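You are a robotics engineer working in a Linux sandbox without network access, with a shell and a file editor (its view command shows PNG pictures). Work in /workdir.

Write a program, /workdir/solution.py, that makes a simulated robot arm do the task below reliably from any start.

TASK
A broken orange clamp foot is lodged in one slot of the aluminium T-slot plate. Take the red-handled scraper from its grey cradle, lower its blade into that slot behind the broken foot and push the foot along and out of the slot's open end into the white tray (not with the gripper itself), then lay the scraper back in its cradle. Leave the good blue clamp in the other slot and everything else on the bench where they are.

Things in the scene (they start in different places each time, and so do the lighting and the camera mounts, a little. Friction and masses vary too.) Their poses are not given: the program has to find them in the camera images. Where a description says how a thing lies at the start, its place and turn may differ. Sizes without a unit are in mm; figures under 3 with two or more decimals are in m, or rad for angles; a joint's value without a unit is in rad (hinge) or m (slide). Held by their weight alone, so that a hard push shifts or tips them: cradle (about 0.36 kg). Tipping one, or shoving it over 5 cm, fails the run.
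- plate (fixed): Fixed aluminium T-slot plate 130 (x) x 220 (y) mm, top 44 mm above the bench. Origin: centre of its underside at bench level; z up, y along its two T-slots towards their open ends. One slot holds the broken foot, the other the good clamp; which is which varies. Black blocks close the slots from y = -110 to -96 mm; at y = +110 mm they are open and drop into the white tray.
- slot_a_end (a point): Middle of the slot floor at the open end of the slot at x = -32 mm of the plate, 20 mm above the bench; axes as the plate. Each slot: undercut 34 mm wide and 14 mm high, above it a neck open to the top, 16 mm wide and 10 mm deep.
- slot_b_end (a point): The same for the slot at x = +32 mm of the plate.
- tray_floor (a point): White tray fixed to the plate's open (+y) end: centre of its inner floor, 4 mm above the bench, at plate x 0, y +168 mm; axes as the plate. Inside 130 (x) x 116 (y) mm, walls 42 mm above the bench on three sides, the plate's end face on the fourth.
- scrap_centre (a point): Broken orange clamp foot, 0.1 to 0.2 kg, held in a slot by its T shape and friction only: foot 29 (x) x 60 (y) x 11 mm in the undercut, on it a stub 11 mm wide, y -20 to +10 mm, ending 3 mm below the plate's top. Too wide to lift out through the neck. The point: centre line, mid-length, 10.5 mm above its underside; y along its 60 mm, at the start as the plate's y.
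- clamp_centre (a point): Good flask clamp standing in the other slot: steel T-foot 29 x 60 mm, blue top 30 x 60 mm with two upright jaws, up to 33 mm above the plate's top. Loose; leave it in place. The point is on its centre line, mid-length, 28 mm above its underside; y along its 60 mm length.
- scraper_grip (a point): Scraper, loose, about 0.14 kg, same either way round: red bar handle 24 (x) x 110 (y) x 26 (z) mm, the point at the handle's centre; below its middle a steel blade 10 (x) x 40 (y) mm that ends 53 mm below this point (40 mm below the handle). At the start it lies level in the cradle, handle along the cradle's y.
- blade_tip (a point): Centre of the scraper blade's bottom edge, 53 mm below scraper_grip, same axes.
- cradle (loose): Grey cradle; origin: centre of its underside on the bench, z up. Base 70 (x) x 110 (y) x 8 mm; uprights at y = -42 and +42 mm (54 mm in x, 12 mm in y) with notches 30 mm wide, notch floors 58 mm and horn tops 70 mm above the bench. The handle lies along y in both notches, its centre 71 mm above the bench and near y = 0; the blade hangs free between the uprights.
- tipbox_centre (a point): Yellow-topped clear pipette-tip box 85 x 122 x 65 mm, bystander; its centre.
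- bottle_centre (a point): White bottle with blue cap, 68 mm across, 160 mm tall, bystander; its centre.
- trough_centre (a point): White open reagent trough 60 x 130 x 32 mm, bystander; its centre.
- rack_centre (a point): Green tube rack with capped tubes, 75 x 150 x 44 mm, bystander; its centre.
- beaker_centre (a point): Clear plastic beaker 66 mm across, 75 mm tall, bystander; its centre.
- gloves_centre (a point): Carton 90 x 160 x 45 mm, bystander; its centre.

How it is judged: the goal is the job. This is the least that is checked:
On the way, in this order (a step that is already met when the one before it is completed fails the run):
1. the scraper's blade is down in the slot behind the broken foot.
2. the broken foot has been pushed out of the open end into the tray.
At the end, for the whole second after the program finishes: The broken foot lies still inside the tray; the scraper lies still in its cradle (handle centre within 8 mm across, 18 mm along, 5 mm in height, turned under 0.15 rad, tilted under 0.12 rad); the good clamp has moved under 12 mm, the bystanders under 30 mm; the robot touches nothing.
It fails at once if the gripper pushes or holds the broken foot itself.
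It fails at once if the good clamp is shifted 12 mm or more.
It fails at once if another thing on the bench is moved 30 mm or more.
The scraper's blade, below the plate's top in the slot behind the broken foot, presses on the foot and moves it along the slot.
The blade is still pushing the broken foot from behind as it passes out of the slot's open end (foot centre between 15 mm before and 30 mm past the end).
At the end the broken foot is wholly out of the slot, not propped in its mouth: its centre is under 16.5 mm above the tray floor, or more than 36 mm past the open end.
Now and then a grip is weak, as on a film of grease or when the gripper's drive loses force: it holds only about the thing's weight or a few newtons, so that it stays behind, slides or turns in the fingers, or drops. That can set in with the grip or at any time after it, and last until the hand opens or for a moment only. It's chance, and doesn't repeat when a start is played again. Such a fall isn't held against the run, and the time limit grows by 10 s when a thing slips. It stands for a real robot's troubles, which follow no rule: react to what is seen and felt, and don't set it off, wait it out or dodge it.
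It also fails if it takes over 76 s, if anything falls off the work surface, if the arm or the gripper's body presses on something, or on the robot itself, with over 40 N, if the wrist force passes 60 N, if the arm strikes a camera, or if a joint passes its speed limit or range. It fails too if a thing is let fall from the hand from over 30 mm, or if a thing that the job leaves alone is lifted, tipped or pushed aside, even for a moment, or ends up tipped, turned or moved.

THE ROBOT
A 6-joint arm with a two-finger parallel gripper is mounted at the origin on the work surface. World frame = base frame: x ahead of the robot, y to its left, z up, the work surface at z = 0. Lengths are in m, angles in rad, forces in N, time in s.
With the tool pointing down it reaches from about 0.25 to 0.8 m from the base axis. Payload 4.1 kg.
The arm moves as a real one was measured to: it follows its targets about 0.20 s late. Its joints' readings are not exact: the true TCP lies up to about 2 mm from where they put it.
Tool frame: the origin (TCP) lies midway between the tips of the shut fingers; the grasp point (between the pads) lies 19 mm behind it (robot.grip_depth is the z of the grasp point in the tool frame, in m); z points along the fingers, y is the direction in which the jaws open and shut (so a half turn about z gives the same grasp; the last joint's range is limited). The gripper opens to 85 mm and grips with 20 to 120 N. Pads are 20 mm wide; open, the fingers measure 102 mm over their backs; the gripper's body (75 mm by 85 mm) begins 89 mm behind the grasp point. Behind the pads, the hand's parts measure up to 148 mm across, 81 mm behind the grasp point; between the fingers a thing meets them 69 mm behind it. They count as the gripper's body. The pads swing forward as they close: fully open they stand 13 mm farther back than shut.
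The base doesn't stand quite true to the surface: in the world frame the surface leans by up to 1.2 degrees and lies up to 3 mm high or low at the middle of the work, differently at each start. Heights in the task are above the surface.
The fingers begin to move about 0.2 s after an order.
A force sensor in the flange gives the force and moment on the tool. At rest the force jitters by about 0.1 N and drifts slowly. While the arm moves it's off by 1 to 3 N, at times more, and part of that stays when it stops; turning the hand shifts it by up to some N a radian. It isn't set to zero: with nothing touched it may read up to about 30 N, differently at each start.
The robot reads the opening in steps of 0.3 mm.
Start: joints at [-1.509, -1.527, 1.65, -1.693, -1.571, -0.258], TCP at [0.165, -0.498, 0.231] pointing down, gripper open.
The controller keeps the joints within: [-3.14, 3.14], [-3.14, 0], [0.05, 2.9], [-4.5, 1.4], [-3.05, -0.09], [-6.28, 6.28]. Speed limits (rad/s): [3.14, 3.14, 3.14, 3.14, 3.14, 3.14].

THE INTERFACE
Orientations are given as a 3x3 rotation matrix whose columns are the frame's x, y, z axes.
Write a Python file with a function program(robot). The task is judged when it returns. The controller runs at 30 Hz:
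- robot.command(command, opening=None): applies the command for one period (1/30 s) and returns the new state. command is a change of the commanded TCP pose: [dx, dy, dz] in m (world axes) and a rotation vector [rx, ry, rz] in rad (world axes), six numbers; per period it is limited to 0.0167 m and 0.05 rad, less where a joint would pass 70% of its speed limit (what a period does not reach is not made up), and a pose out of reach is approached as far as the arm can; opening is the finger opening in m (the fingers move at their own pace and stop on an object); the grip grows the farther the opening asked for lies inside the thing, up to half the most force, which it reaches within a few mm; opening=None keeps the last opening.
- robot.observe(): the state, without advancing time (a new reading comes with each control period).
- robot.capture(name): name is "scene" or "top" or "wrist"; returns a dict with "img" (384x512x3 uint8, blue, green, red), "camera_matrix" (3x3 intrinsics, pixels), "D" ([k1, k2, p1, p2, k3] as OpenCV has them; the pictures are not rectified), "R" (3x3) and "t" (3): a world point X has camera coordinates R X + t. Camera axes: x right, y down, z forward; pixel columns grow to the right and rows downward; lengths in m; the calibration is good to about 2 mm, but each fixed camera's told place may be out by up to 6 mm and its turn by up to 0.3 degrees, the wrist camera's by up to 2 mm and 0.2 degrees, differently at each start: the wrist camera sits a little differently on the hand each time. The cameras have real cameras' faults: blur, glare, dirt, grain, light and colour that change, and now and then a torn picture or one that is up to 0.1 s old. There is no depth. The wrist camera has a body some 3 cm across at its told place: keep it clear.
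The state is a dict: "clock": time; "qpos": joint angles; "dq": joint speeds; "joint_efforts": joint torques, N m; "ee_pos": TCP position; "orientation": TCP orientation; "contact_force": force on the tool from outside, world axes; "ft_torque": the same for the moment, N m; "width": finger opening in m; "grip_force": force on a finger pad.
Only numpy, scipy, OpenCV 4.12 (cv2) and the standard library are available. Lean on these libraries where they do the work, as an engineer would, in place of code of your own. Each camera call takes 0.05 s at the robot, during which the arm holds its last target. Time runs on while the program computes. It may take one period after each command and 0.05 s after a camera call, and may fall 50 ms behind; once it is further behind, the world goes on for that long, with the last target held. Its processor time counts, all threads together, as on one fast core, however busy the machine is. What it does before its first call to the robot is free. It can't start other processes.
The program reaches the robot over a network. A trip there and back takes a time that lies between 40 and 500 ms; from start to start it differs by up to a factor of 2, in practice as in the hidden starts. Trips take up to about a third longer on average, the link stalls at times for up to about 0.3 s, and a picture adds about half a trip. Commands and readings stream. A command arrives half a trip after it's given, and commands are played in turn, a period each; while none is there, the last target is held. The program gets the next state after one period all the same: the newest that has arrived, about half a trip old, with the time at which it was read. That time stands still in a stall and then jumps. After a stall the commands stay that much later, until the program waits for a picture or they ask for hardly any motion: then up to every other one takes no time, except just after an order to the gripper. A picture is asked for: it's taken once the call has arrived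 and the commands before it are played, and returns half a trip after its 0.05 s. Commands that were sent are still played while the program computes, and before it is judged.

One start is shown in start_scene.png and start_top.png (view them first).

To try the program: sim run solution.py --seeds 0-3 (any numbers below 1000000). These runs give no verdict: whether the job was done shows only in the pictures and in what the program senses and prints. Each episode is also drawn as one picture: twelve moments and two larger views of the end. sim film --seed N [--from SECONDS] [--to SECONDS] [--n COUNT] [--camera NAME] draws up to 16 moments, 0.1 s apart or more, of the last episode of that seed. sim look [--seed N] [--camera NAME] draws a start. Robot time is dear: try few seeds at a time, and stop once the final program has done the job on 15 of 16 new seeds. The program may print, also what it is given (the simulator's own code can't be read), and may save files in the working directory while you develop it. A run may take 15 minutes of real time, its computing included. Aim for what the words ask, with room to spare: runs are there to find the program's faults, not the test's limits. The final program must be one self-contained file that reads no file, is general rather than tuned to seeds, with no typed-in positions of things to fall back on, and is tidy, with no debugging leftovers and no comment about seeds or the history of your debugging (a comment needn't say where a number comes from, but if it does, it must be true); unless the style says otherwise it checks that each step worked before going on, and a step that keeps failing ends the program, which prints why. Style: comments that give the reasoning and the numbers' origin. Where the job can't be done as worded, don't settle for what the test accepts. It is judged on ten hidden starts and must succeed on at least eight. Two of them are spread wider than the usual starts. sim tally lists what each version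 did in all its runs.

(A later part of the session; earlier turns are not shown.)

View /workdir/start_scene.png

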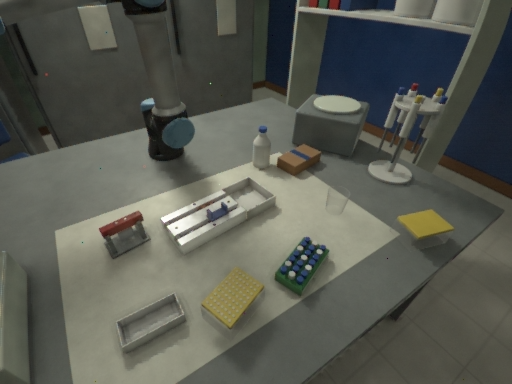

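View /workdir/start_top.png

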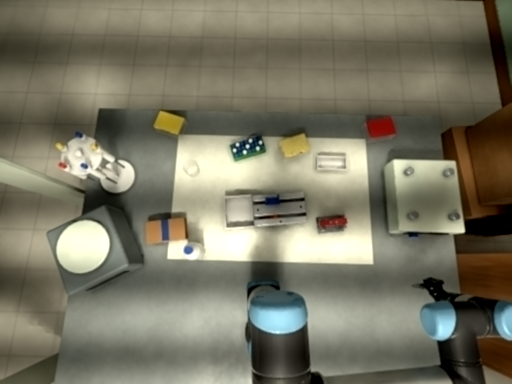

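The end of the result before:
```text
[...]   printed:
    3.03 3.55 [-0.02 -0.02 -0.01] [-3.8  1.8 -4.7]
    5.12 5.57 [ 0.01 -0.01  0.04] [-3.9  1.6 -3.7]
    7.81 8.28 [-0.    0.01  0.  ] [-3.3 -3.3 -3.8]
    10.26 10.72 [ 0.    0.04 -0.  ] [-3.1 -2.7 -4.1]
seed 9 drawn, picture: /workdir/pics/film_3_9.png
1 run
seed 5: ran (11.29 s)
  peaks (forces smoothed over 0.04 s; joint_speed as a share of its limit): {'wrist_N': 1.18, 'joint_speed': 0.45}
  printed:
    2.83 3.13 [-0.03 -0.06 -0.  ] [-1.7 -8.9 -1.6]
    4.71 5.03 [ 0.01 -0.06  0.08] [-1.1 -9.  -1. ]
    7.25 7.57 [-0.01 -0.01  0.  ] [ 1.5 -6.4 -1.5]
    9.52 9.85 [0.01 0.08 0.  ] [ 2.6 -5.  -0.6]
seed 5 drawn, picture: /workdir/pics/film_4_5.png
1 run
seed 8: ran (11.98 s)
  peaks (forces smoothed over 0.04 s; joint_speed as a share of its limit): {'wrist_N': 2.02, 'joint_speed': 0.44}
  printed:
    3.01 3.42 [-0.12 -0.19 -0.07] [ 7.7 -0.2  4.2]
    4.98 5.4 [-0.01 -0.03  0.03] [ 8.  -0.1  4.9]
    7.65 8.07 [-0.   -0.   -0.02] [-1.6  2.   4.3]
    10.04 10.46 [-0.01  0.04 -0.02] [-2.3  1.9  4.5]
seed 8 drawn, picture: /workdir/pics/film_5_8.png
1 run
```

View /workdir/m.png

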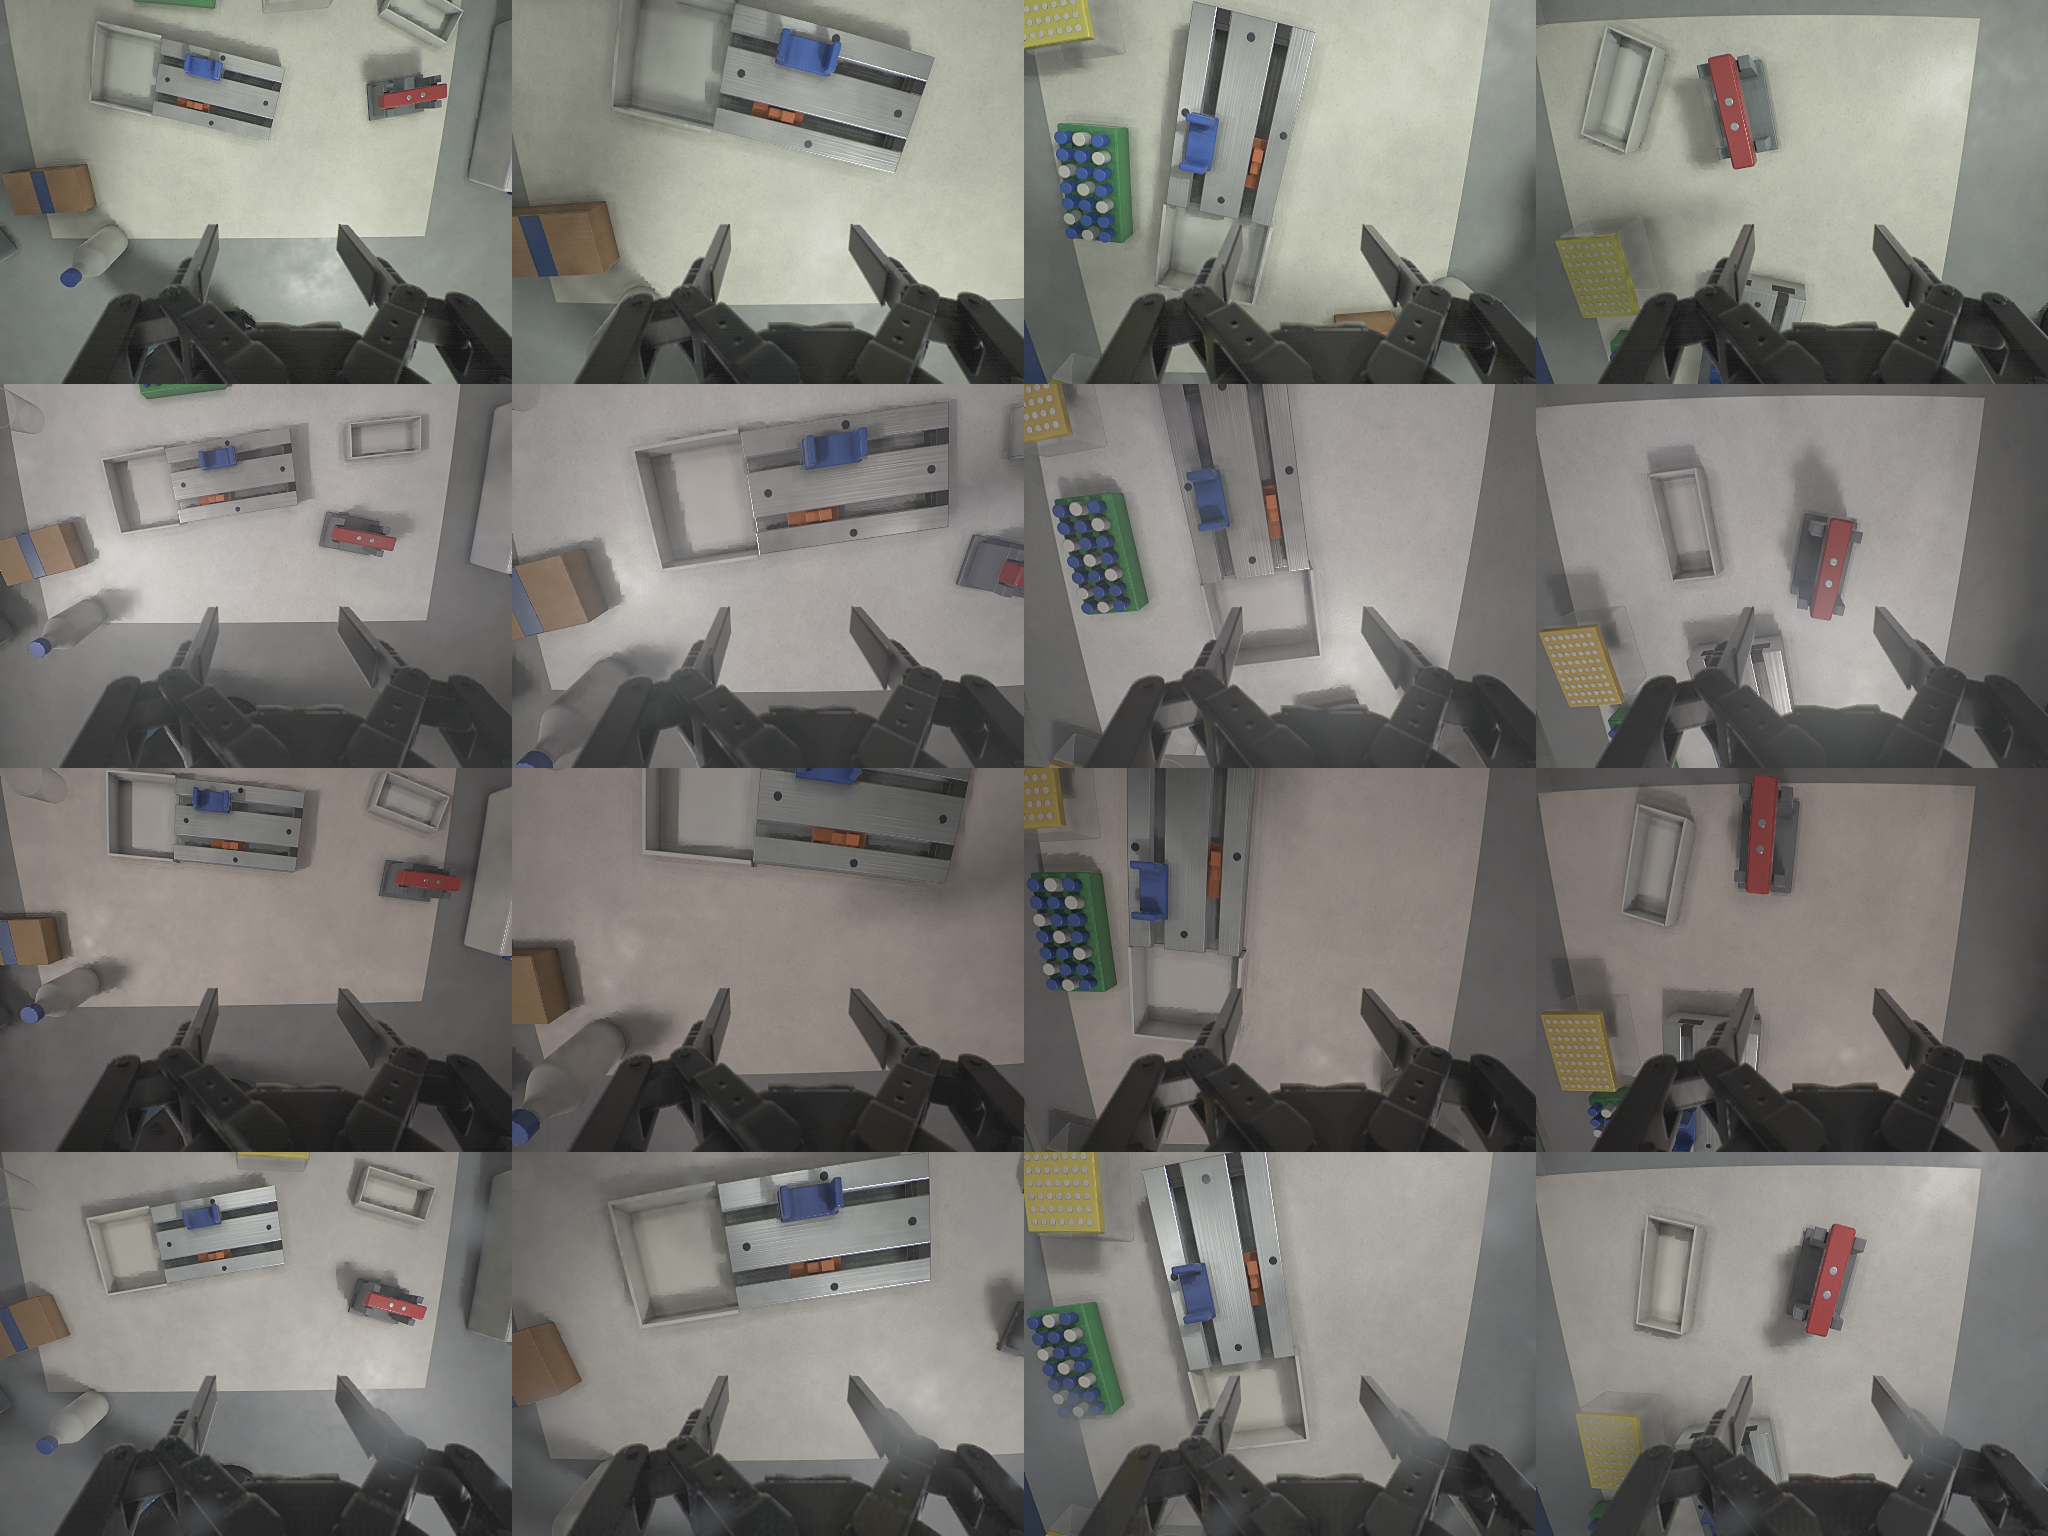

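```bash
cd /workdir; python3 -c "
import cv2,numpy as np,pickle
L=lambda s,i:pickle.load(open('data/A%d.pk'%s,'rb'))['views'][i][0]['img']
z=lambda I,x,y:cv2.resize(I[y:y+250,x:x+200],None,fx=3,fy=3,interpolation=cv2.INTER_CUBIC)
cv2.imwrite('m.png',np.vstack([np.hstack([z(L(11,2),110,0),z(L(9,2),110,0),z(L(8,2),100,0)]),np.hstack([z(L(5,2),70,0),z(L(9,3),200,60),z(L(8,3),200,20)])]))"
```

View /workdir/m.png

View /workdir/pics/film_5_8.png

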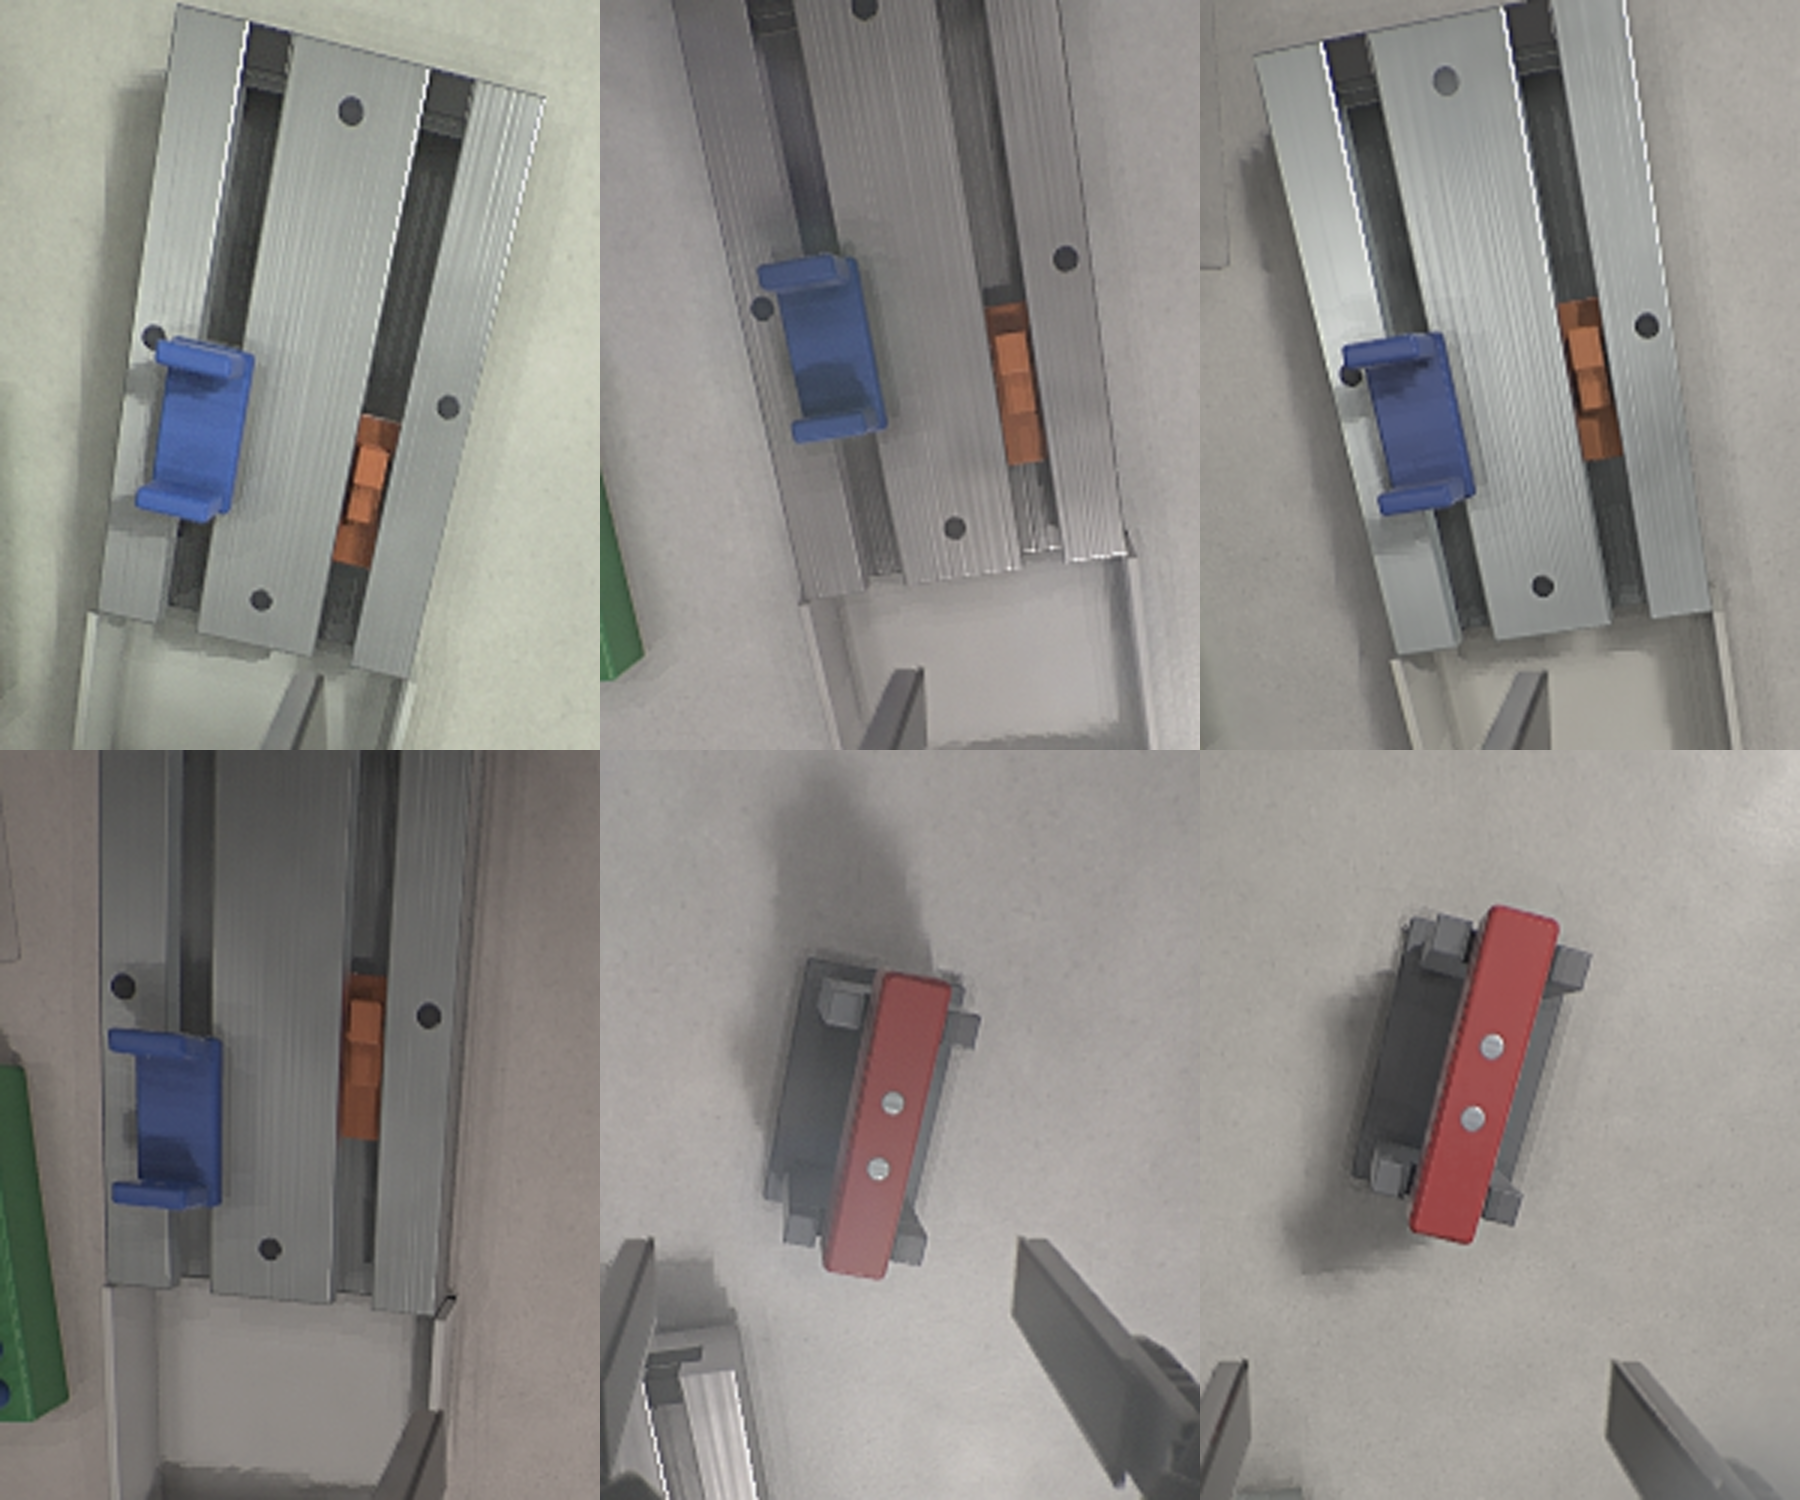

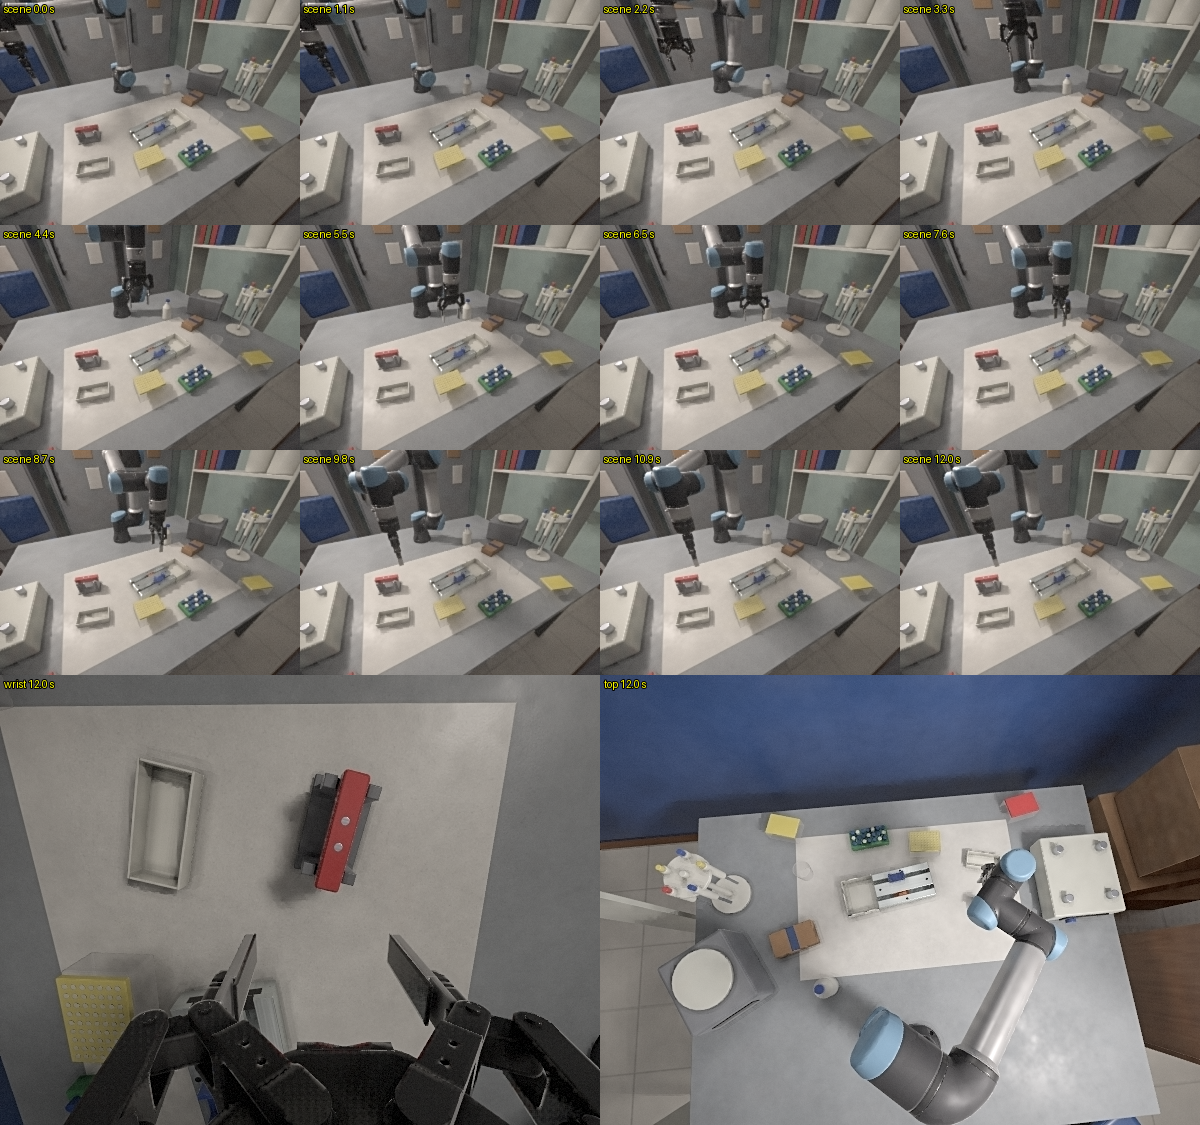

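```bash
cd /workdir; cat > tri.py <<'E'
import cv2,numpy as np,pickle
np.set_printoptions(precision=2,suppress=True,linewidth=150)
def spots(c,z):
    K=c['camera_matrix'];g=cv2.undistort(c['img'],K,c['D']).astype('f4').max(2)
    A=np.array([[.001,0,.25],[0,.001,-.2],[0,0,z],[0,0,1]]);P=K@np.c_[c['R'],c['t']];H=P@A
    o=cv2.warpPerspective(g,H,(500,550),flags=cv2.WARP_INVERSE_MAP|cv2.INTER_LINEAR)
    b=cv2.GaussianBlur(o,(0,0),1.3)
    ring=np.sort([np.roll(b,(round(8*np.sin(a)),round(8*np.cos(a))),(0,1)) for a in np.arange(8)*np.pi/4],0)[1]
    r=(ring-b)/(ring+10); out=[]
    for y,x in zip(*np.nonzero((r==cv2.dilate(r,np.ones((9,9))))&(r>.25))):
        if min(x,y)<9 or x>490 or y>540: continue
        p=o[y-7:y+8,x-7:x+8];w=np.clip((ring[y,x]+b[y,x])/2+.2*(ring[y,x]-b[y,x])-p,0,.4*(ring[y,x]-b[y,x]));Y,X=np.mgrid[-7:8,-7:8];w*=X*X+Y*Y<49
        q=np.array([x+(w*X).sum()/w.sum(),y+(w*Y).sum()/w.sum(),1]);out.append(((A@q)[:3],-c['R'].T@c['t']))
    return out
for s in (11,9,5,8):
    d=pickle.load(open('data/A%d.pk'%s,'rb'));S=[spots(c,.044) for c,_ in d['views'][:3]];pts=[]
    for p,C in S[0]:
        rays=[(p,C)]+[x for k in (1,2) for x in S[k] if np.linalg.norm(x[0]-p)<.007]
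        if len(rays)<2: continue
        M=[np.eye(3)-np.outer(q-C,q-C)/((q-C)@(q-C)) for q,C in rays]
        X=np.linalg.solve(sum(M),sum(m@r[1] for m,r in zip(M,rays)));print(s,len(rays),X*1e3,[r[0][:2]*1e3 for r in rays]);pts.append(X)
    pts=np.array(pts)*1e3;print(np.linalg.norm(pts[:,None,:2]-pts[:,:2],axis=2))
E
python3 tri.py
```

```text
11 3 [555.88 -82.19  42.31] [array([555.58, -82.33]), array([556.37, -81.83]), array([555.4 , -81.16])]
11 3 [630.36  -7.2   43.46] [array([630.21,  -7.14]), array([630.53,  -7.1 ]), array([629.92,  -7.29])]
11 3 [521.76  17.84  41.96] [array([521.56,  17.4 ]), array([522.43,  17.92]), array([521.56,  18.02])]
11 2 [544.12  30.01  33.24] [array([543.53,  28.08]), array([544.73,  31.09])]
11 4 [558.77  45.4   55.63] [array([559.87,  48.04]), array([558.71,  41.24]), array([559.95,  48.15]), array([559.04,  47.22])]
11 3 [547.94  53.32  38.39] [array([547.31,  52.18]), array([548.79,  53.33]), array([547.19,  52.33])]
11 3 [596.14  92.41  43.71] [array([596.08,  92.34]), array([596.47,  92.25]), array([595.71,  92.42])]
[[  0.   105.7  105.69 112.82 127.62 135.75 179.18]
 [105.7    0.   111.45  93.93  88.84 102.26 105.32]
 [105.69 111.45   0.    25.46  46.15  44.09 105.32]
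 [112.82  93.93  25.46   0.    21.25  23.62  81.24]
 [127.62  88.84  46.15  21.25   0.    13.42  60.05]
 [135.75 102.26  44.09  23.62  13.42   0.    62.06]
 [179.18 105.32 105.32  81.24  60.05  62.06   0.  ]]
9 2 [ 586.42 -111.88   45.28] [array([ 586.65, -112.  ]), array([ 586.47, -112.63])]
9 3 [517.1  -32.26  44.99] [array([517.71, -31.34]), array([517.92, -32.16]), array([515.52, -33.58])]
9 3 [627.9 -16.   42.1] [array([628.39, -14.95]), array([628.29, -15.53]), array([625.5 , -17.13])]
9 3 [559.4   65.21  41.88] [array([560.12,  66.17]), array([560.11,  65.03]), array([557.55,  63.44])]
[[  0.   105.57 104.46 179.14]
 [105.57   0.   111.98 106.25]
 [104.46 111.98   0.   106.25]
 [179.14 106.25 106.25   0.  ]]
5 2 [ 621.57 -122.78   40.76] [array([ 621.08, -122.41]), array([ 620.76, -120.81])]
5 2 [684.49 -40.86  41.59] [array([685.46, -39.21]), array([681.43, -42.22])]
5 3 [574.26 -29.56  40.69] [array([574.94, -28.24]), array([575.15, -27.99]), array([571.65, -31.3 ])]
5 3 [601.91  21.7   17.76] [array([598.13,  18.78]), array([599.05,  25.55]), array([594.99,  18.07])]
5 3 [640.17  55.18  38.62] [array([639.69,  55.99]), array([639.65,  55.18]), array([636.4 ,  52.25])]
5 2 [574.07  80.42  19.37] [array([573.67,  76.26]), array([568.85,  71.7 ])]
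[[  0.   103.3  104.55 145.82 178.93 208.68]
 [103.3    0.   110.81 103.61 105.77 164.01]
 [104.55 110.81   0.    58.24 107.35 109.97]
 [145.82 103.61  58.24   0.    50.84  64.98]
 [178.93 105.77 107.35  50.84   0.    70.76]
 [208.68 164.01 109.97  64.98  70.76   0.  ]]
8 3 [601.61 -89.46  45.05] [array([601.7 , -88.88]), array([602.11, -89.27]), array([601.64, -91.07])]
8 3 [532.94  -9.38  45.1 ] [array([532.58,  -8.38]), array([533.22,  -9.15]), array([532.99, -10.74])]
8 3 [642.64   7.89  45.59] [array([643.17,   9.09]), array([643.16,   8.  ]), array([643.02,   6.6 ])]
8 2 [559.24   8.21  56.61] [array([560.36,  10.33]), array([560.29,   8.45])]
8 3 [574.86  88.31  43.07] [array([574.57,  89.35]), array([574.95,  88.36]), array([574.74,  86.59])]
[[  0.   105.49 105.64 106.46 179.77]
 [105.49   0.   111.05  31.64 106.31]
 [105.64 111.05   0.    83.41 105.18]
 [106.46  31.64  83.41   0.    81.62]
 [179.77 106.31 105.18  81.62   0.  ]]
```

```bash
cd /workdir; cat > vision.py <<'E'
import cv2
import numpy as np
from scipy.ndimage import map_coordinates
from scipy.optimize import least_squares
from scipy.spatial.transform import Rotation

MM = 1e-3

# ---- Geometry from the task's description (m) ----
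PLATE_TOP = 44 * MM
SLOT_X = 32 * MM
SLOT_FLOOR = 20 * MM
SLOT_START, SLOT_END = -96 * MM, 110 * MM
TRAY_END = 226 * MM
TRAY_FLOOR = 4 * MM
FOOT_HALF = 30 * MM
FOOT_THICK = 11 * MM
HANDLE_HALF = np.array([12, 55, 13]) * MM
BLADE_DROP = 53 * MM          # handle centre to blade tip
BLADE_HALF = 20 * MM
CRADLE_HEIGHT = 71 * MM       # handle centre above the bench

# ---- Marks that the description leaves out, measured in wrist pictures ----
SCREWS = np.array([[0, -90, 44], [0, 90, 44], [-56, 0, 44], [56, 0, 44]]) * MM
RIVETS = np.array([[0, -12, 13.5], [0, 12, 13.5]]) * MM
HANDLE_ROUNDING = 2 * MM


# ---------------------------------------------------------------- poses (4x4)
def pose(position=(0, 0, 0), rotvec=(0, 0, 0)):
    T = np.eye(4)
    T[:3, :3] = Rotation.from_rotvec(rotvec).as_matrix()
    T[:3, 3] = position
    return T


def apply(T, points):
    return np.asarray(points) @ T[:3, :3].T + T[:3, 3]


def rotvec_of(T):
    return Rotation.from_matrix(T[:3, :3]).as_rotvec()


def yaw_of(T):
    return np.arctan2(T[1, 0], T[0, 0])


inv = np.linalg.inv


# ---------------------------------------------------------------- pictures
class Picture:
    """An undistorted, white-balanced picture together with its pinhole camera."""

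    def __init__(self, shot):
        self.K = np.asarray(shot["camera_matrix"], float)
        self.R, self.t = np.asarray(shot["R"]), np.asarray(shot["t"])
        self.centre = -self.R.T @ self.t
        self.P = self.K @ np.c_[self.R, self.t]
        img = cv2.undistort(shot["img"], self.K, np.asarray(shot["D"], float)).astype(np.float32)
        # Bench, mat, plate and hand are all grey, so the median colour is the light's.
        sample = img[::4, ::4].reshape(-1, 3) + 1
        self.img = img / np.median(sample / sample.mean(1, keepdims=True), axis=0)
        self.grey = self.img.max(2)

    def project(self, points):
        h = np.asarray(points) @ self.P[:, :3].T + self.P[:, 3]
        return h[..., :2] / h[..., 2:]

    def sees(self, points, margin=4):
        uv = self.project(points)
        return ((uv > margin) & (uv < np.array(self.grey.shape[::-1]) - margin)).all(-1)

    def on_plane(self, pixels, frame, z):
        """Where the pixels' rays meet the plane at height z of a frame, in that frame."""
        H = self.P @ frame @ np.array([[1, 0, 0], [0, 1, 0], [0, 0, z], [0, 0, 1]])
        return cv2.perspectiveTransform(np.asarray(pixels, float).reshape(-1, 1, 2), inv(H))[:, 0]

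    def plan_view(self, frame, half, step):
        """The xy plane of a frame as seen square on: 2 * half + 1 cells of size step each way."""
        A = np.array([[step, 0, -half * step], [0, step, -half * step], [0, 0, 0], [0, 0, 1]])
        return cv2.warpPerspective(self.grey, self.P @ frame @ A, (2 * half + 1,) * 2,
                                   flags=cv2.WARP_INVERSE_MAP | cv2.INTER_LINEAR,
                                   borderMode=cv2.BORDER_REPLICATE)

    def blobs(self, colour):
        """Outlines of the patches of one colour, largest first."""
        low, high = HUES[colour]
        hue, sat, val = cv2.split(cv2.cvtColor(cv2.GaussianBlur(self.img, (0, 0), 0.7), cv2.COLOR_BGR2HSV))
        mask = ((hue - low) % 360 < high - low) & (sat > 0.27) & (sat * val > 14)
        mask = cv2.morphologyEx(mask.astype(np.uint8), cv2.MORPH_CLOSE, np.ones((3, 3)))
        outlines = cv2.findContours(mask, cv2.RETR_EXTERNAL, cv2.CHAIN_APPROX_NONE)[0]
        outlines = [c[:, 0] for c in outlines if cv2.contourArea(c) > 12]
        return sorted(outlines, key=cv2.contourArea, reverse=True)


# Hue ranges in degrees; in wrist pictures the handle lies near 0, the foot near 18, the clamp near 225.
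HUES = {"red": (-25, 9), "orange": (9, 36), "blue": (200, 255)}


def footprint(points):
    """Centre, length, width and direction of the long side of the least rectangle round 2D points."""
    centre, (a, b), angle = cv2.minAreaRect((points / MM).astype(np.float32))
    return np.array(centre) * MM, max(a, b) * MM, min(a, b) * MM, np.radians(angle + (90 if b > a else 0))


# ---------------------------------------------------------------- plate and foot
def dark_spots(plan, radius):
    """How much darker each cell is than a ring round it (0..1). Taking the ring's second
    darkest of eight samples rejects slots and edges but lets one neighbour intrude."""
    smooth = cv2.GaussianBlur(plan, (0, 0), radius / 6)
    ring = np.sort([np.roll(smooth, (round(radius * np.sin(a)), round(radius * np.cos(a))), (0, 1))
                    for a in np.arange(8) * np.pi / 4], axis=0)[1]
    return (ring - smooth) / (ring + 10)


def find_plate(pic):
    """Rough pose of the plate, or None. Each foot-sized orange patch is tried as lying in a slot,
    at all turns and places along it; the screws and the blue clamp pick the pose."""
    step, half = 1.5 * MM, 190
    blue = [pic.on_plane(c, pose(), PLATE_TOP + 12 * MM) for c in pic.blobs("blue")]
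    blue = [f[0] for f in map(footprint, blue) if 45 * MM < f[1] < 100 * MM and 20 * MM < f[2] < 70 * MM]
    best, best_score = None, 0.0
    for outline in pic.blobs("orange"):
        centre, length, width, direction = footprint(pic.on_plane(outline, pose(), PLATE_TOP - 6 * MM))
        if not (22 * MM < length < 80 * MM and width < 26 * MM):
            continue
        plan = pic.plan_view(pose([*centre, PLATE_TOP]), half, step)
        spots = np.clip(cv2.dilate(dark_spots(plan, 5), np.ones((3, 3))), 0, 0.3)

        # Hypotheses: the plate's yaw over half a turn, and the foot's x and y on the plate.
        yaw, x, y = (g.ravel() for g in np.meshgrid(
            direction - np.pi / 2 + np.radians(np.arange(-20, 20.1, 1)),
            np.outer([-1, 1], SLOT_X + np.arange(-6, 6.1, 2) * MM), np.arange(-90, 90.1, 2) * MM))
        turn = np.exp(1j * yaw)                     # complex numbers as points of the plane
        origin = -(x + 1j * y) * turn
        cells = (origin + (SCREWS[:, :1] + 1j * SCREWS[:, 1:2]) * turn) / step
        score = spots[np.rint(cells.imag).astype(int) + half, np.rint(cells.real).astype(int) + half].sum(0)
        clamp = np.zeros(len(yaw), bool)
        for b in blue:
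            q = (complex(*(b - centre)) - origin) / turn
            clamp |= (abs(q.real + np.sign(x) * SLOT_X) < 14 * MM) & (abs(q.imag) < SLOT_END)
        score += 0.3 * clamp
        k = np.argmax(score)
        if score[k] > best_score:
            best_score = score[k]
            best = pose([centre[0] + origin[k].real, centre[1] + origin[k].imag, 0], [0, 0, yaw[k]])
    # The clamp and each clear screw count 0.3: ask for more than two of the five.
    return best if best_score > 0.7 else None


def find_screws(pic, plate, reach):
    """{index: pixel} of the screws seen within reach of where the plate's pose puts them."""
    step, half, found = 0.5 * MM, 48, {}
    row, col = np.mgrid[-half:half + 1, -half:half + 1]
    for i, screw in enumerate(SCREWS):
        if not pic.sees(apply(plate, screw), 8):
            continue
        frame = plate @ pose(screw)
        plan = pic.plan_view(frame, half, step)
        spots = dark_spots(plan, 14) * (np.hypot(row, col) * step < reach)
        k = np.unravel_index(np.argmax(spots), spots.shape)
        if spots[k] < 0.1:
            continue
        for _ in range(3):                          # centroid of the dark disc, about 8.5 mm across
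            r = np.hypot(row - (k[0] - half), col - (k[1] - half)) * step
            dark, light = np.median(plan[r < 2 * MM]), np.median(plan[(r > 5.5 * MM) & (r < 7.5 * MM)])
            weight = np.clip((light - plan) / max(light - dark, 1) * 2 - 0.5, 1e-6, 1) * (r < 6 * MM)
            k = np.array([(weight * row).sum(), (weight * col).sum()]) / weight.sum() + half
        if 30 < weight.sum() * (step / MM) ** 2 < 90:     # mm^2; other sizes are half hidden or no screw
            found[i] = pic.project(apply(frame, [(k[1] - half) * step, (k[0] - half) * step, 0]))
    return found


def fit_plate(guess, sightings):
    """Pose of the plate from [(picture, screws, pixel error)] and each screw's miss in pixels.
    Height and lean are held loosely to those of the bench (task: within 3 mm and 1.2 degrees)."""
    level = pose([*guess[:2, 3], 0], [0, 0, yaw_of(guess)])

    def misses(p):
        T = level @ pose(p[:3], p[3:])
        return [np.array([pic.project(apply(T, SCREWS[i])) - uv for i, uv in screws.items()]).reshape(-1, 2)
                for pic, screws, _ in sightings]

    def residuals(p):
        return np.r_[np.concatenate([m.ravel() / s[2] for m, s in zip(misses(p), sightings)]),
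                     p[2] / (4 * MM), p[3:5] / np.radians(0.7)]

    p = least_squares(residuals, np.zeros(6), loss="soft_l1", x_scale=[MM] * 3 + [0.01] * 3).x
    return level @ pose(p[:3], p[3:]), [np.linalg.norm(m, axis=1) for m in misses(p)]


def tray_evidence(pic, plate):
    """Strength of the edges where the rims of the tray's three walls would be, were it at +y."""
    along, across = np.linspace(120, 220, 21), np.linspace(-55, 55, 23)
    offsets = np.arange(-4, 4.1, 1)[:, None]
    walls = [np.broadcast_arrays(x + offsets, along, 42) for x in (-66, 66)]
    walls.append(np.broadcast_arrays(across, 227 + offsets, 42))
    strength = []
    for wall in walls:
        points = apply(plate, np.stack(wall, -1) * MM)
        if pic.sees(points).mean() > 0.6:
            uv = pic.project(points)
            light = np.log(map_coordinates(pic.grey, [uv[..., 1], uv[..., 0]], order=1, mode="nearest") + 10)
            strength.append(np.median(np.ptp(light, axis=0)))
    return np.median(strength) if strength else None


def find_foot(pic, plate):
    """(x, y) of the foot's centre on the plate and its visible length, or None."""
    for outline in pic.blobs("orange"):
        in_slot = pic.on_plane(outline, plate, SLOT_FLOOR + FOOT_THICK)
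        (x0, y0), (x1, y1) = in_slot.min(0), in_slot.max(0)
        if abs(x0 + x1) / 2 < 65 * MM and -SLOT_END < (y0 + y1) / 2 < TRAY_END and 15 * MM < y1 - y0 < 85 * MM:
            return (x0 + x1) / 2, y0, y1
    return None


# ---------------------------------------------------------------- scraper
def handle_marks(pic, outline):
    """Sub-pixel silhouette of a red patch and the centres of the grey rivets in it."""
    zoom, pad = 3, 6
    x, y, w, h = cv2.boundingRect(outline)
    x0, y0 = max(x - pad, 0), max(y - pad, 0)
    crop = pic.img[y0:y + h + pad, x0:x + w + pad]
    patch = cv2.fillPoly(np.zeros(crop.shape[:2], np.uint8), [outline - (x0, y0)], 1)
    # Red minus green is nil on any grey, so its half height marks the edge whatever lies behind.
    red = cv2.GaussianBlur(crop[..., 2] - crop[..., 1], (0, 0), 0.6) * cv2.dilate(patch, np.ones((5, 5)))
    level = 0.4 * np.median(red[patch > 0])
    mask = (cv2.resize(red, None, fx=zoom, fy=zoom) > level).astype(np.uint8)
    contours, tree = cv2.findContours(mask, cv2.RETR_CCOMP, cv2.CHAIN_APPROX_NONE)
    outer = int(np.argmax([cv2.contourArea(c) for c in contours]))
    to_pixels = lambda p: (np.asarray(p, float) + 0.5) / zoom - 0.5 + (x0, y0)
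    edge = to_pixels(contours[outer][:, 0])
    edge = edge[((edge > 2) & (edge < np.array(pic.grey.shape[::-1]) - 3)).all(1)]
    holes = [cv2.moments(c) for c, node in zip(contours, tree[0]) if node[3] == outer]
    rivets = [to_pixels([m["m10"] / m["m00"], m["m01"] / m["m00"]]) for m in holes if m["m00"] > 6 * zoom ** 2]
    return edge[::max(1, len(edge) // 120)], rivets


def fit_handle(pic, outline, guess, spread):
    """Pose of the scraper whose handle has this silhouette, and the share of the silhouette that
    the fit explains. spread: how far (3 lengths, 3 angles; own axes) it may lie from the guess."""
    edge, rivets = handle_marks(pic, outline)
    core = (HANDLE_HALF - HANDLE_ROUNDING) * [(i, j, k) for i in (-1, 1) for j in (-1, 1) for k in (-1, 1)]
    spread = np.asarray(spread, float)

    def outside(T):
        """Signed distance in pixels of the edge points from the model's silhouette."""
        corners = pic.project(apply(T, core))
        hull = corners[cv2.convexHull(corners.astype(np.float32), returnPoints=False)[:, 0]]
        side = np.roll(hull, -1, 0) - hull
        normal = side[:, ::-1] * (1, -1) / np.linalg.norm(side, axis=1, keepdims=True)
        depth = pic.R[2] @ T[:3, 3] + pic.t[2]
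        return ((edge[:, None] - hull) * normal).sum(2).max(1) - HANDLE_ROUNDING * pic.K[0, 0] / depth

    def residuals(p, pixel_error):
        T = guess @ pose(p[:3] * spread[:3], p[3:] * spread[3:])
        model = pic.project(apply(T, RIVETS))
        # A rivet's centre averages a whole rim, so it weighs as much as several edge points.
        marks = [3 * (model[np.argmin(np.linalg.norm(model - r, axis=1))] - r) for r in rivets]
        misses = np.concatenate([outside(T), *marks]) / pixel_error
        # Cauchy loss on the picture alone: fingers and horns bite into the silhouette.
        return np.r_[0.5 * np.sign(misses) * np.sqrt(np.log1p(misses ** 2)), p]

    p = np.zeros(6)
    for pixel_error in (3.0, 0.6):
        p = least_squares(residuals, p, args=(pixel_error,), max_nfev=15, ftol=1e-4, diff_step=None).x
    T = guess @ pose(p[:3] * spread[:3], p[3:] * spread[3:])
    return T, np.mean(abs(outside(T)) < 1.2), len(rivets)


def find_scraper(pic):
    """Pose of the scraper lying level at the cradle's height, or None."""
    best, best_miss = None, 1.0
    for outline in pic.blobs("red"):
        centre, length, width, direction = footprint(pic.on_plane(outline, pose(), CRADLE_HEIGHT + 5 * MM))
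        # Seen from aside, a flank adds to the 110 x 24 mm of the top.
        miss = max(abs(length - 116 * MM) / (30 * MM), abs(width - 30 * MM) / (20 * MM))
        if miss < best_miss:
            best, best_miss = (outline, pose([*centre, CRADLE_HEIGHT], [0, 0, direction - np.pi / 2])), miss
    return None if best is None else fit_handle(pic, *best, [0.02, 0.02, 0.003, 0.012, 0.012, 0.3])
E
cat > t1.py <<'E'
from vision import *
import pickle,time
np.set_printoptions(precision=2,suppress=True,linewidth=150)
f=lambda T:np.r_[T[:3,3]*1e3,np.degrees(Rotation.from_matrix(T[:3,:3]).as_euler('xyz'))]
for s in (11,9,5,8):
    d=pickle.load(open('data/A%d.pk'%s,'rb'));t=time.time();V=[Picture(c) for c,_ in d['views']];print(s,(time.time()-t)/4)
    t=time.time();T=find_plate(V[0]);print(f(T),time.time()-t)
    for v in V[:3]:
        t=time.time();sc=find_screws(v,T,.009);T2,m=fit_plate(T,[(v,sc,.25)]);print(' ',f(T2),m,tray_evidence(v,T2),tray_evidence(v,T2@pose(rotvec=[0,0,np.pi])),np.array(find_foot(v,T2))*1e3,round(time.time()-t,3))
    for v in (V[0],V[3]):
        t=time.time();r=find_scraper(v);print('  S',f(r[0]),r[1:],time.time()-t)
    for col in HUES:
        h=cv2.cvtColor(V[0].img,cv2.COLOR_BGR2HSV)
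        print(col,[np.median(h[cv2.fillPoly(np.zeros((384,512),'u1'),[b],1)>0],0) for b in V[0].blobs(col)])
E
OMP_NUM_THREADS=1 python3 t1.py
```

```text
11 0.014421164989471436
[573.47   6.94   0.     0.     0.   -13.37] 0.04295635223388672
  [576.     5.34  -2.19  -0.    -0.12 -12.97] [array([0.08, 0.11, 0.13, 0.29])] 0.36606598 0.017436504 [-32.42  11.07  71.58] 0.02
  [576.25   4.66  -3.18  -0.44   0.41 -13.02] [array([0.09, 0.07, 0.05, 0.15])] 0.24832344 0.017641068 [-32.    11.5   71.66] 0.021
  [576.36   5.65  -2.89   0.12  -0.34 -13.09] [array([0.12, 0.17, 0.02, 0.24])] 0.31246614 None [-31.71  10.96  71.35] 0.022
  S [ 567.71 -334.7    68.44    0.11    0.29   10.19] (np.float64(1.0), 2) 0.02977156639099121
  S [ 566.07 -334.76   67.49   -0.1    -1.39   10.34] (np.float64(0.9850746268656716), 2) 0.022478580474853516
red [array([357.55,   0.51, 144.49], dtype=float32)]
orange [array([ 26.34,   0.33, 107.87], dtype=float32), array([26.33,  0.31, 98.97], dtype=float32), array([ 16.43,   0.51, 120.74], dtype=float32)]
blue [array([225.28,   0.55, 155.21], dtype=float32), array([222.87,   0.41,  87.5 ], dtype=float32), array([225.99,   0.51, 114.58], dtype=float32)]
9 0.013116002082824707
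[570.06 -25.34   0.     0.     0.     8.88] 0.05754280090332031
  [573.03 -22.98  -0.06   0.11   0.15   8.47] [array([0.13, 0.12, 0.08, 0.16])] 0.36264324 0.026854038 [-31.51  12.67  69.25] 0.019
  [572.97 -24.29  -1.19  -0.17   0.34   8.45] [array([0.11, 0.15, 0.03, 0.26])] 0.31282663 0.020090103 [-32.64  12.13  71.15] 0.019
  [570.58 -25.23  -1.6    0.25   0.28   8.45] [array([0.1 , 0.09, 0.11])] 0.34783125 None [-31.2   11.33  70.72] 0.016
  S [ 468.19 -257.93   68.95    0.08    0.44  -10.  ] (np.float64(1.0), 2) 0.01813483238220215
  S [ 463.23 -258.88   68.82   -0.      0.63  -10.67] (np.float64(0.5206611570247934), 2) 0.019037723541259766
red [array([  3.39,   0.38, 138.67], dtype=float32)]
orange [array([ 29.34,   0.28, 132.77], dtype=float32), array([ 16.69,   0.37, 143.58], dtype=float32), array([ 29.36,   0.27, 135.72], dtype=float32), array([ 28.69,   0.27, 138.67], dtype=float32)]
blue [array([225.96,   0.39, 125.91], dtype=float32), array([227.31,   0.29, 154.35], dtype=float32)]
5 0.013486981391906738
[628.43 -30.72   0.     0.     0.    -7.87] 0.03604531288146973
  [630.58 -32.96  -2.37   0.47   0.22  -5.85] [array([0.06, 0.17, 0.25, 0.19])] 0.5158882 0.011053562 [-30.94 -12.87  45.52] 0.023
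  [630.89 -33.57  -3.38   1.15   0.23  -5.77] [array([0.07, 0.04, 0.1 ])] 0.6409869 0.032707214 [-30.16 -13.44  46.75] 0.021
  [627.09 -36.39  -2.87   0.74   0.8   -5.83] [array([0.14, 0.1 , 0.12])] 0.31530523 None [-29.28 -13.33  45.89] 0.024
  S [ 541.11 -368.93   66.6     0.42   -0.64   -5.68] (np.float64(1.0), 2) 0.025752782821655273
  S [ 536.38 -377.63   60.82    0.25   -1.46   -5.85] (np.float64(0.9918032786885246), 2) 0.028315305709838867
red [array([357.4 ,   0.51, 109.05], dtype=float32)]
orange [array([ 32.4 ,   0.33, 116.77], dtype=float32), array([ 17.21,   0.5 , 110.02], dtype=float32)]
blue [array([224.47,   0.49, 109.79], dtype=float32), array([226.58,   0.37, 135.68], dtype=float32), array([221.81,   0.29, 114.96], dtype=float32)]
8 0.01422661542892456
[584.11   0.97   0.     0.     0.     8.67] 0.035909175872802734
  [587.89   0.3    0.22   0.07   0.02   8.76] [array([0.1 , 0.19, 0.08, 0.26])] 0.40165138 0.014562607 [-31.16 -13.96  46.48] 0.02
  [587.84  -1.    -1.19  -0.23   0.89   8.67] [array([0.13, 0.19, 0.04, 0.52])] 0.18199492 0.026247978 [-32.04 -13.46  46.29] 0.029
  [587.38  -2.29  -0.72   0.01   1.11   8.69] [array([0.13, 0.19, 0.12, 0.43])] 0.30280638 None [-30.48 -13.51  45.91] 0.026
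  S [ 468.77 -315.57   69.78    0.08    0.01  -13.64] (np.float64(0.9523809523809523), 2) 0.018081188201904297
  S [ 466.3  -318.48   68.93   -0.11    1.15  -13.68] (np.float64(0.6461538461538462), 2) 0.02170276641845703
red [array([358.78,   0.44, 159.34], dtype=float32)]
orange [array([ 26.52,   0.31, 110.16], dtype=float32), array([ 20.  ,   0.48, 110.16], dtype=float32), array([ 26.7 ,   0.31, 104.26], dtype=float32)]
blue [array([226.28,   0.43, 119.72], dtype=float32), array([221.84,   0.36,  93.12], dtype=float32), array([226.04,   0.44, 115.63], dtype=float32), array([208.47,   0.29,  96.19], dtype=float32)]
```

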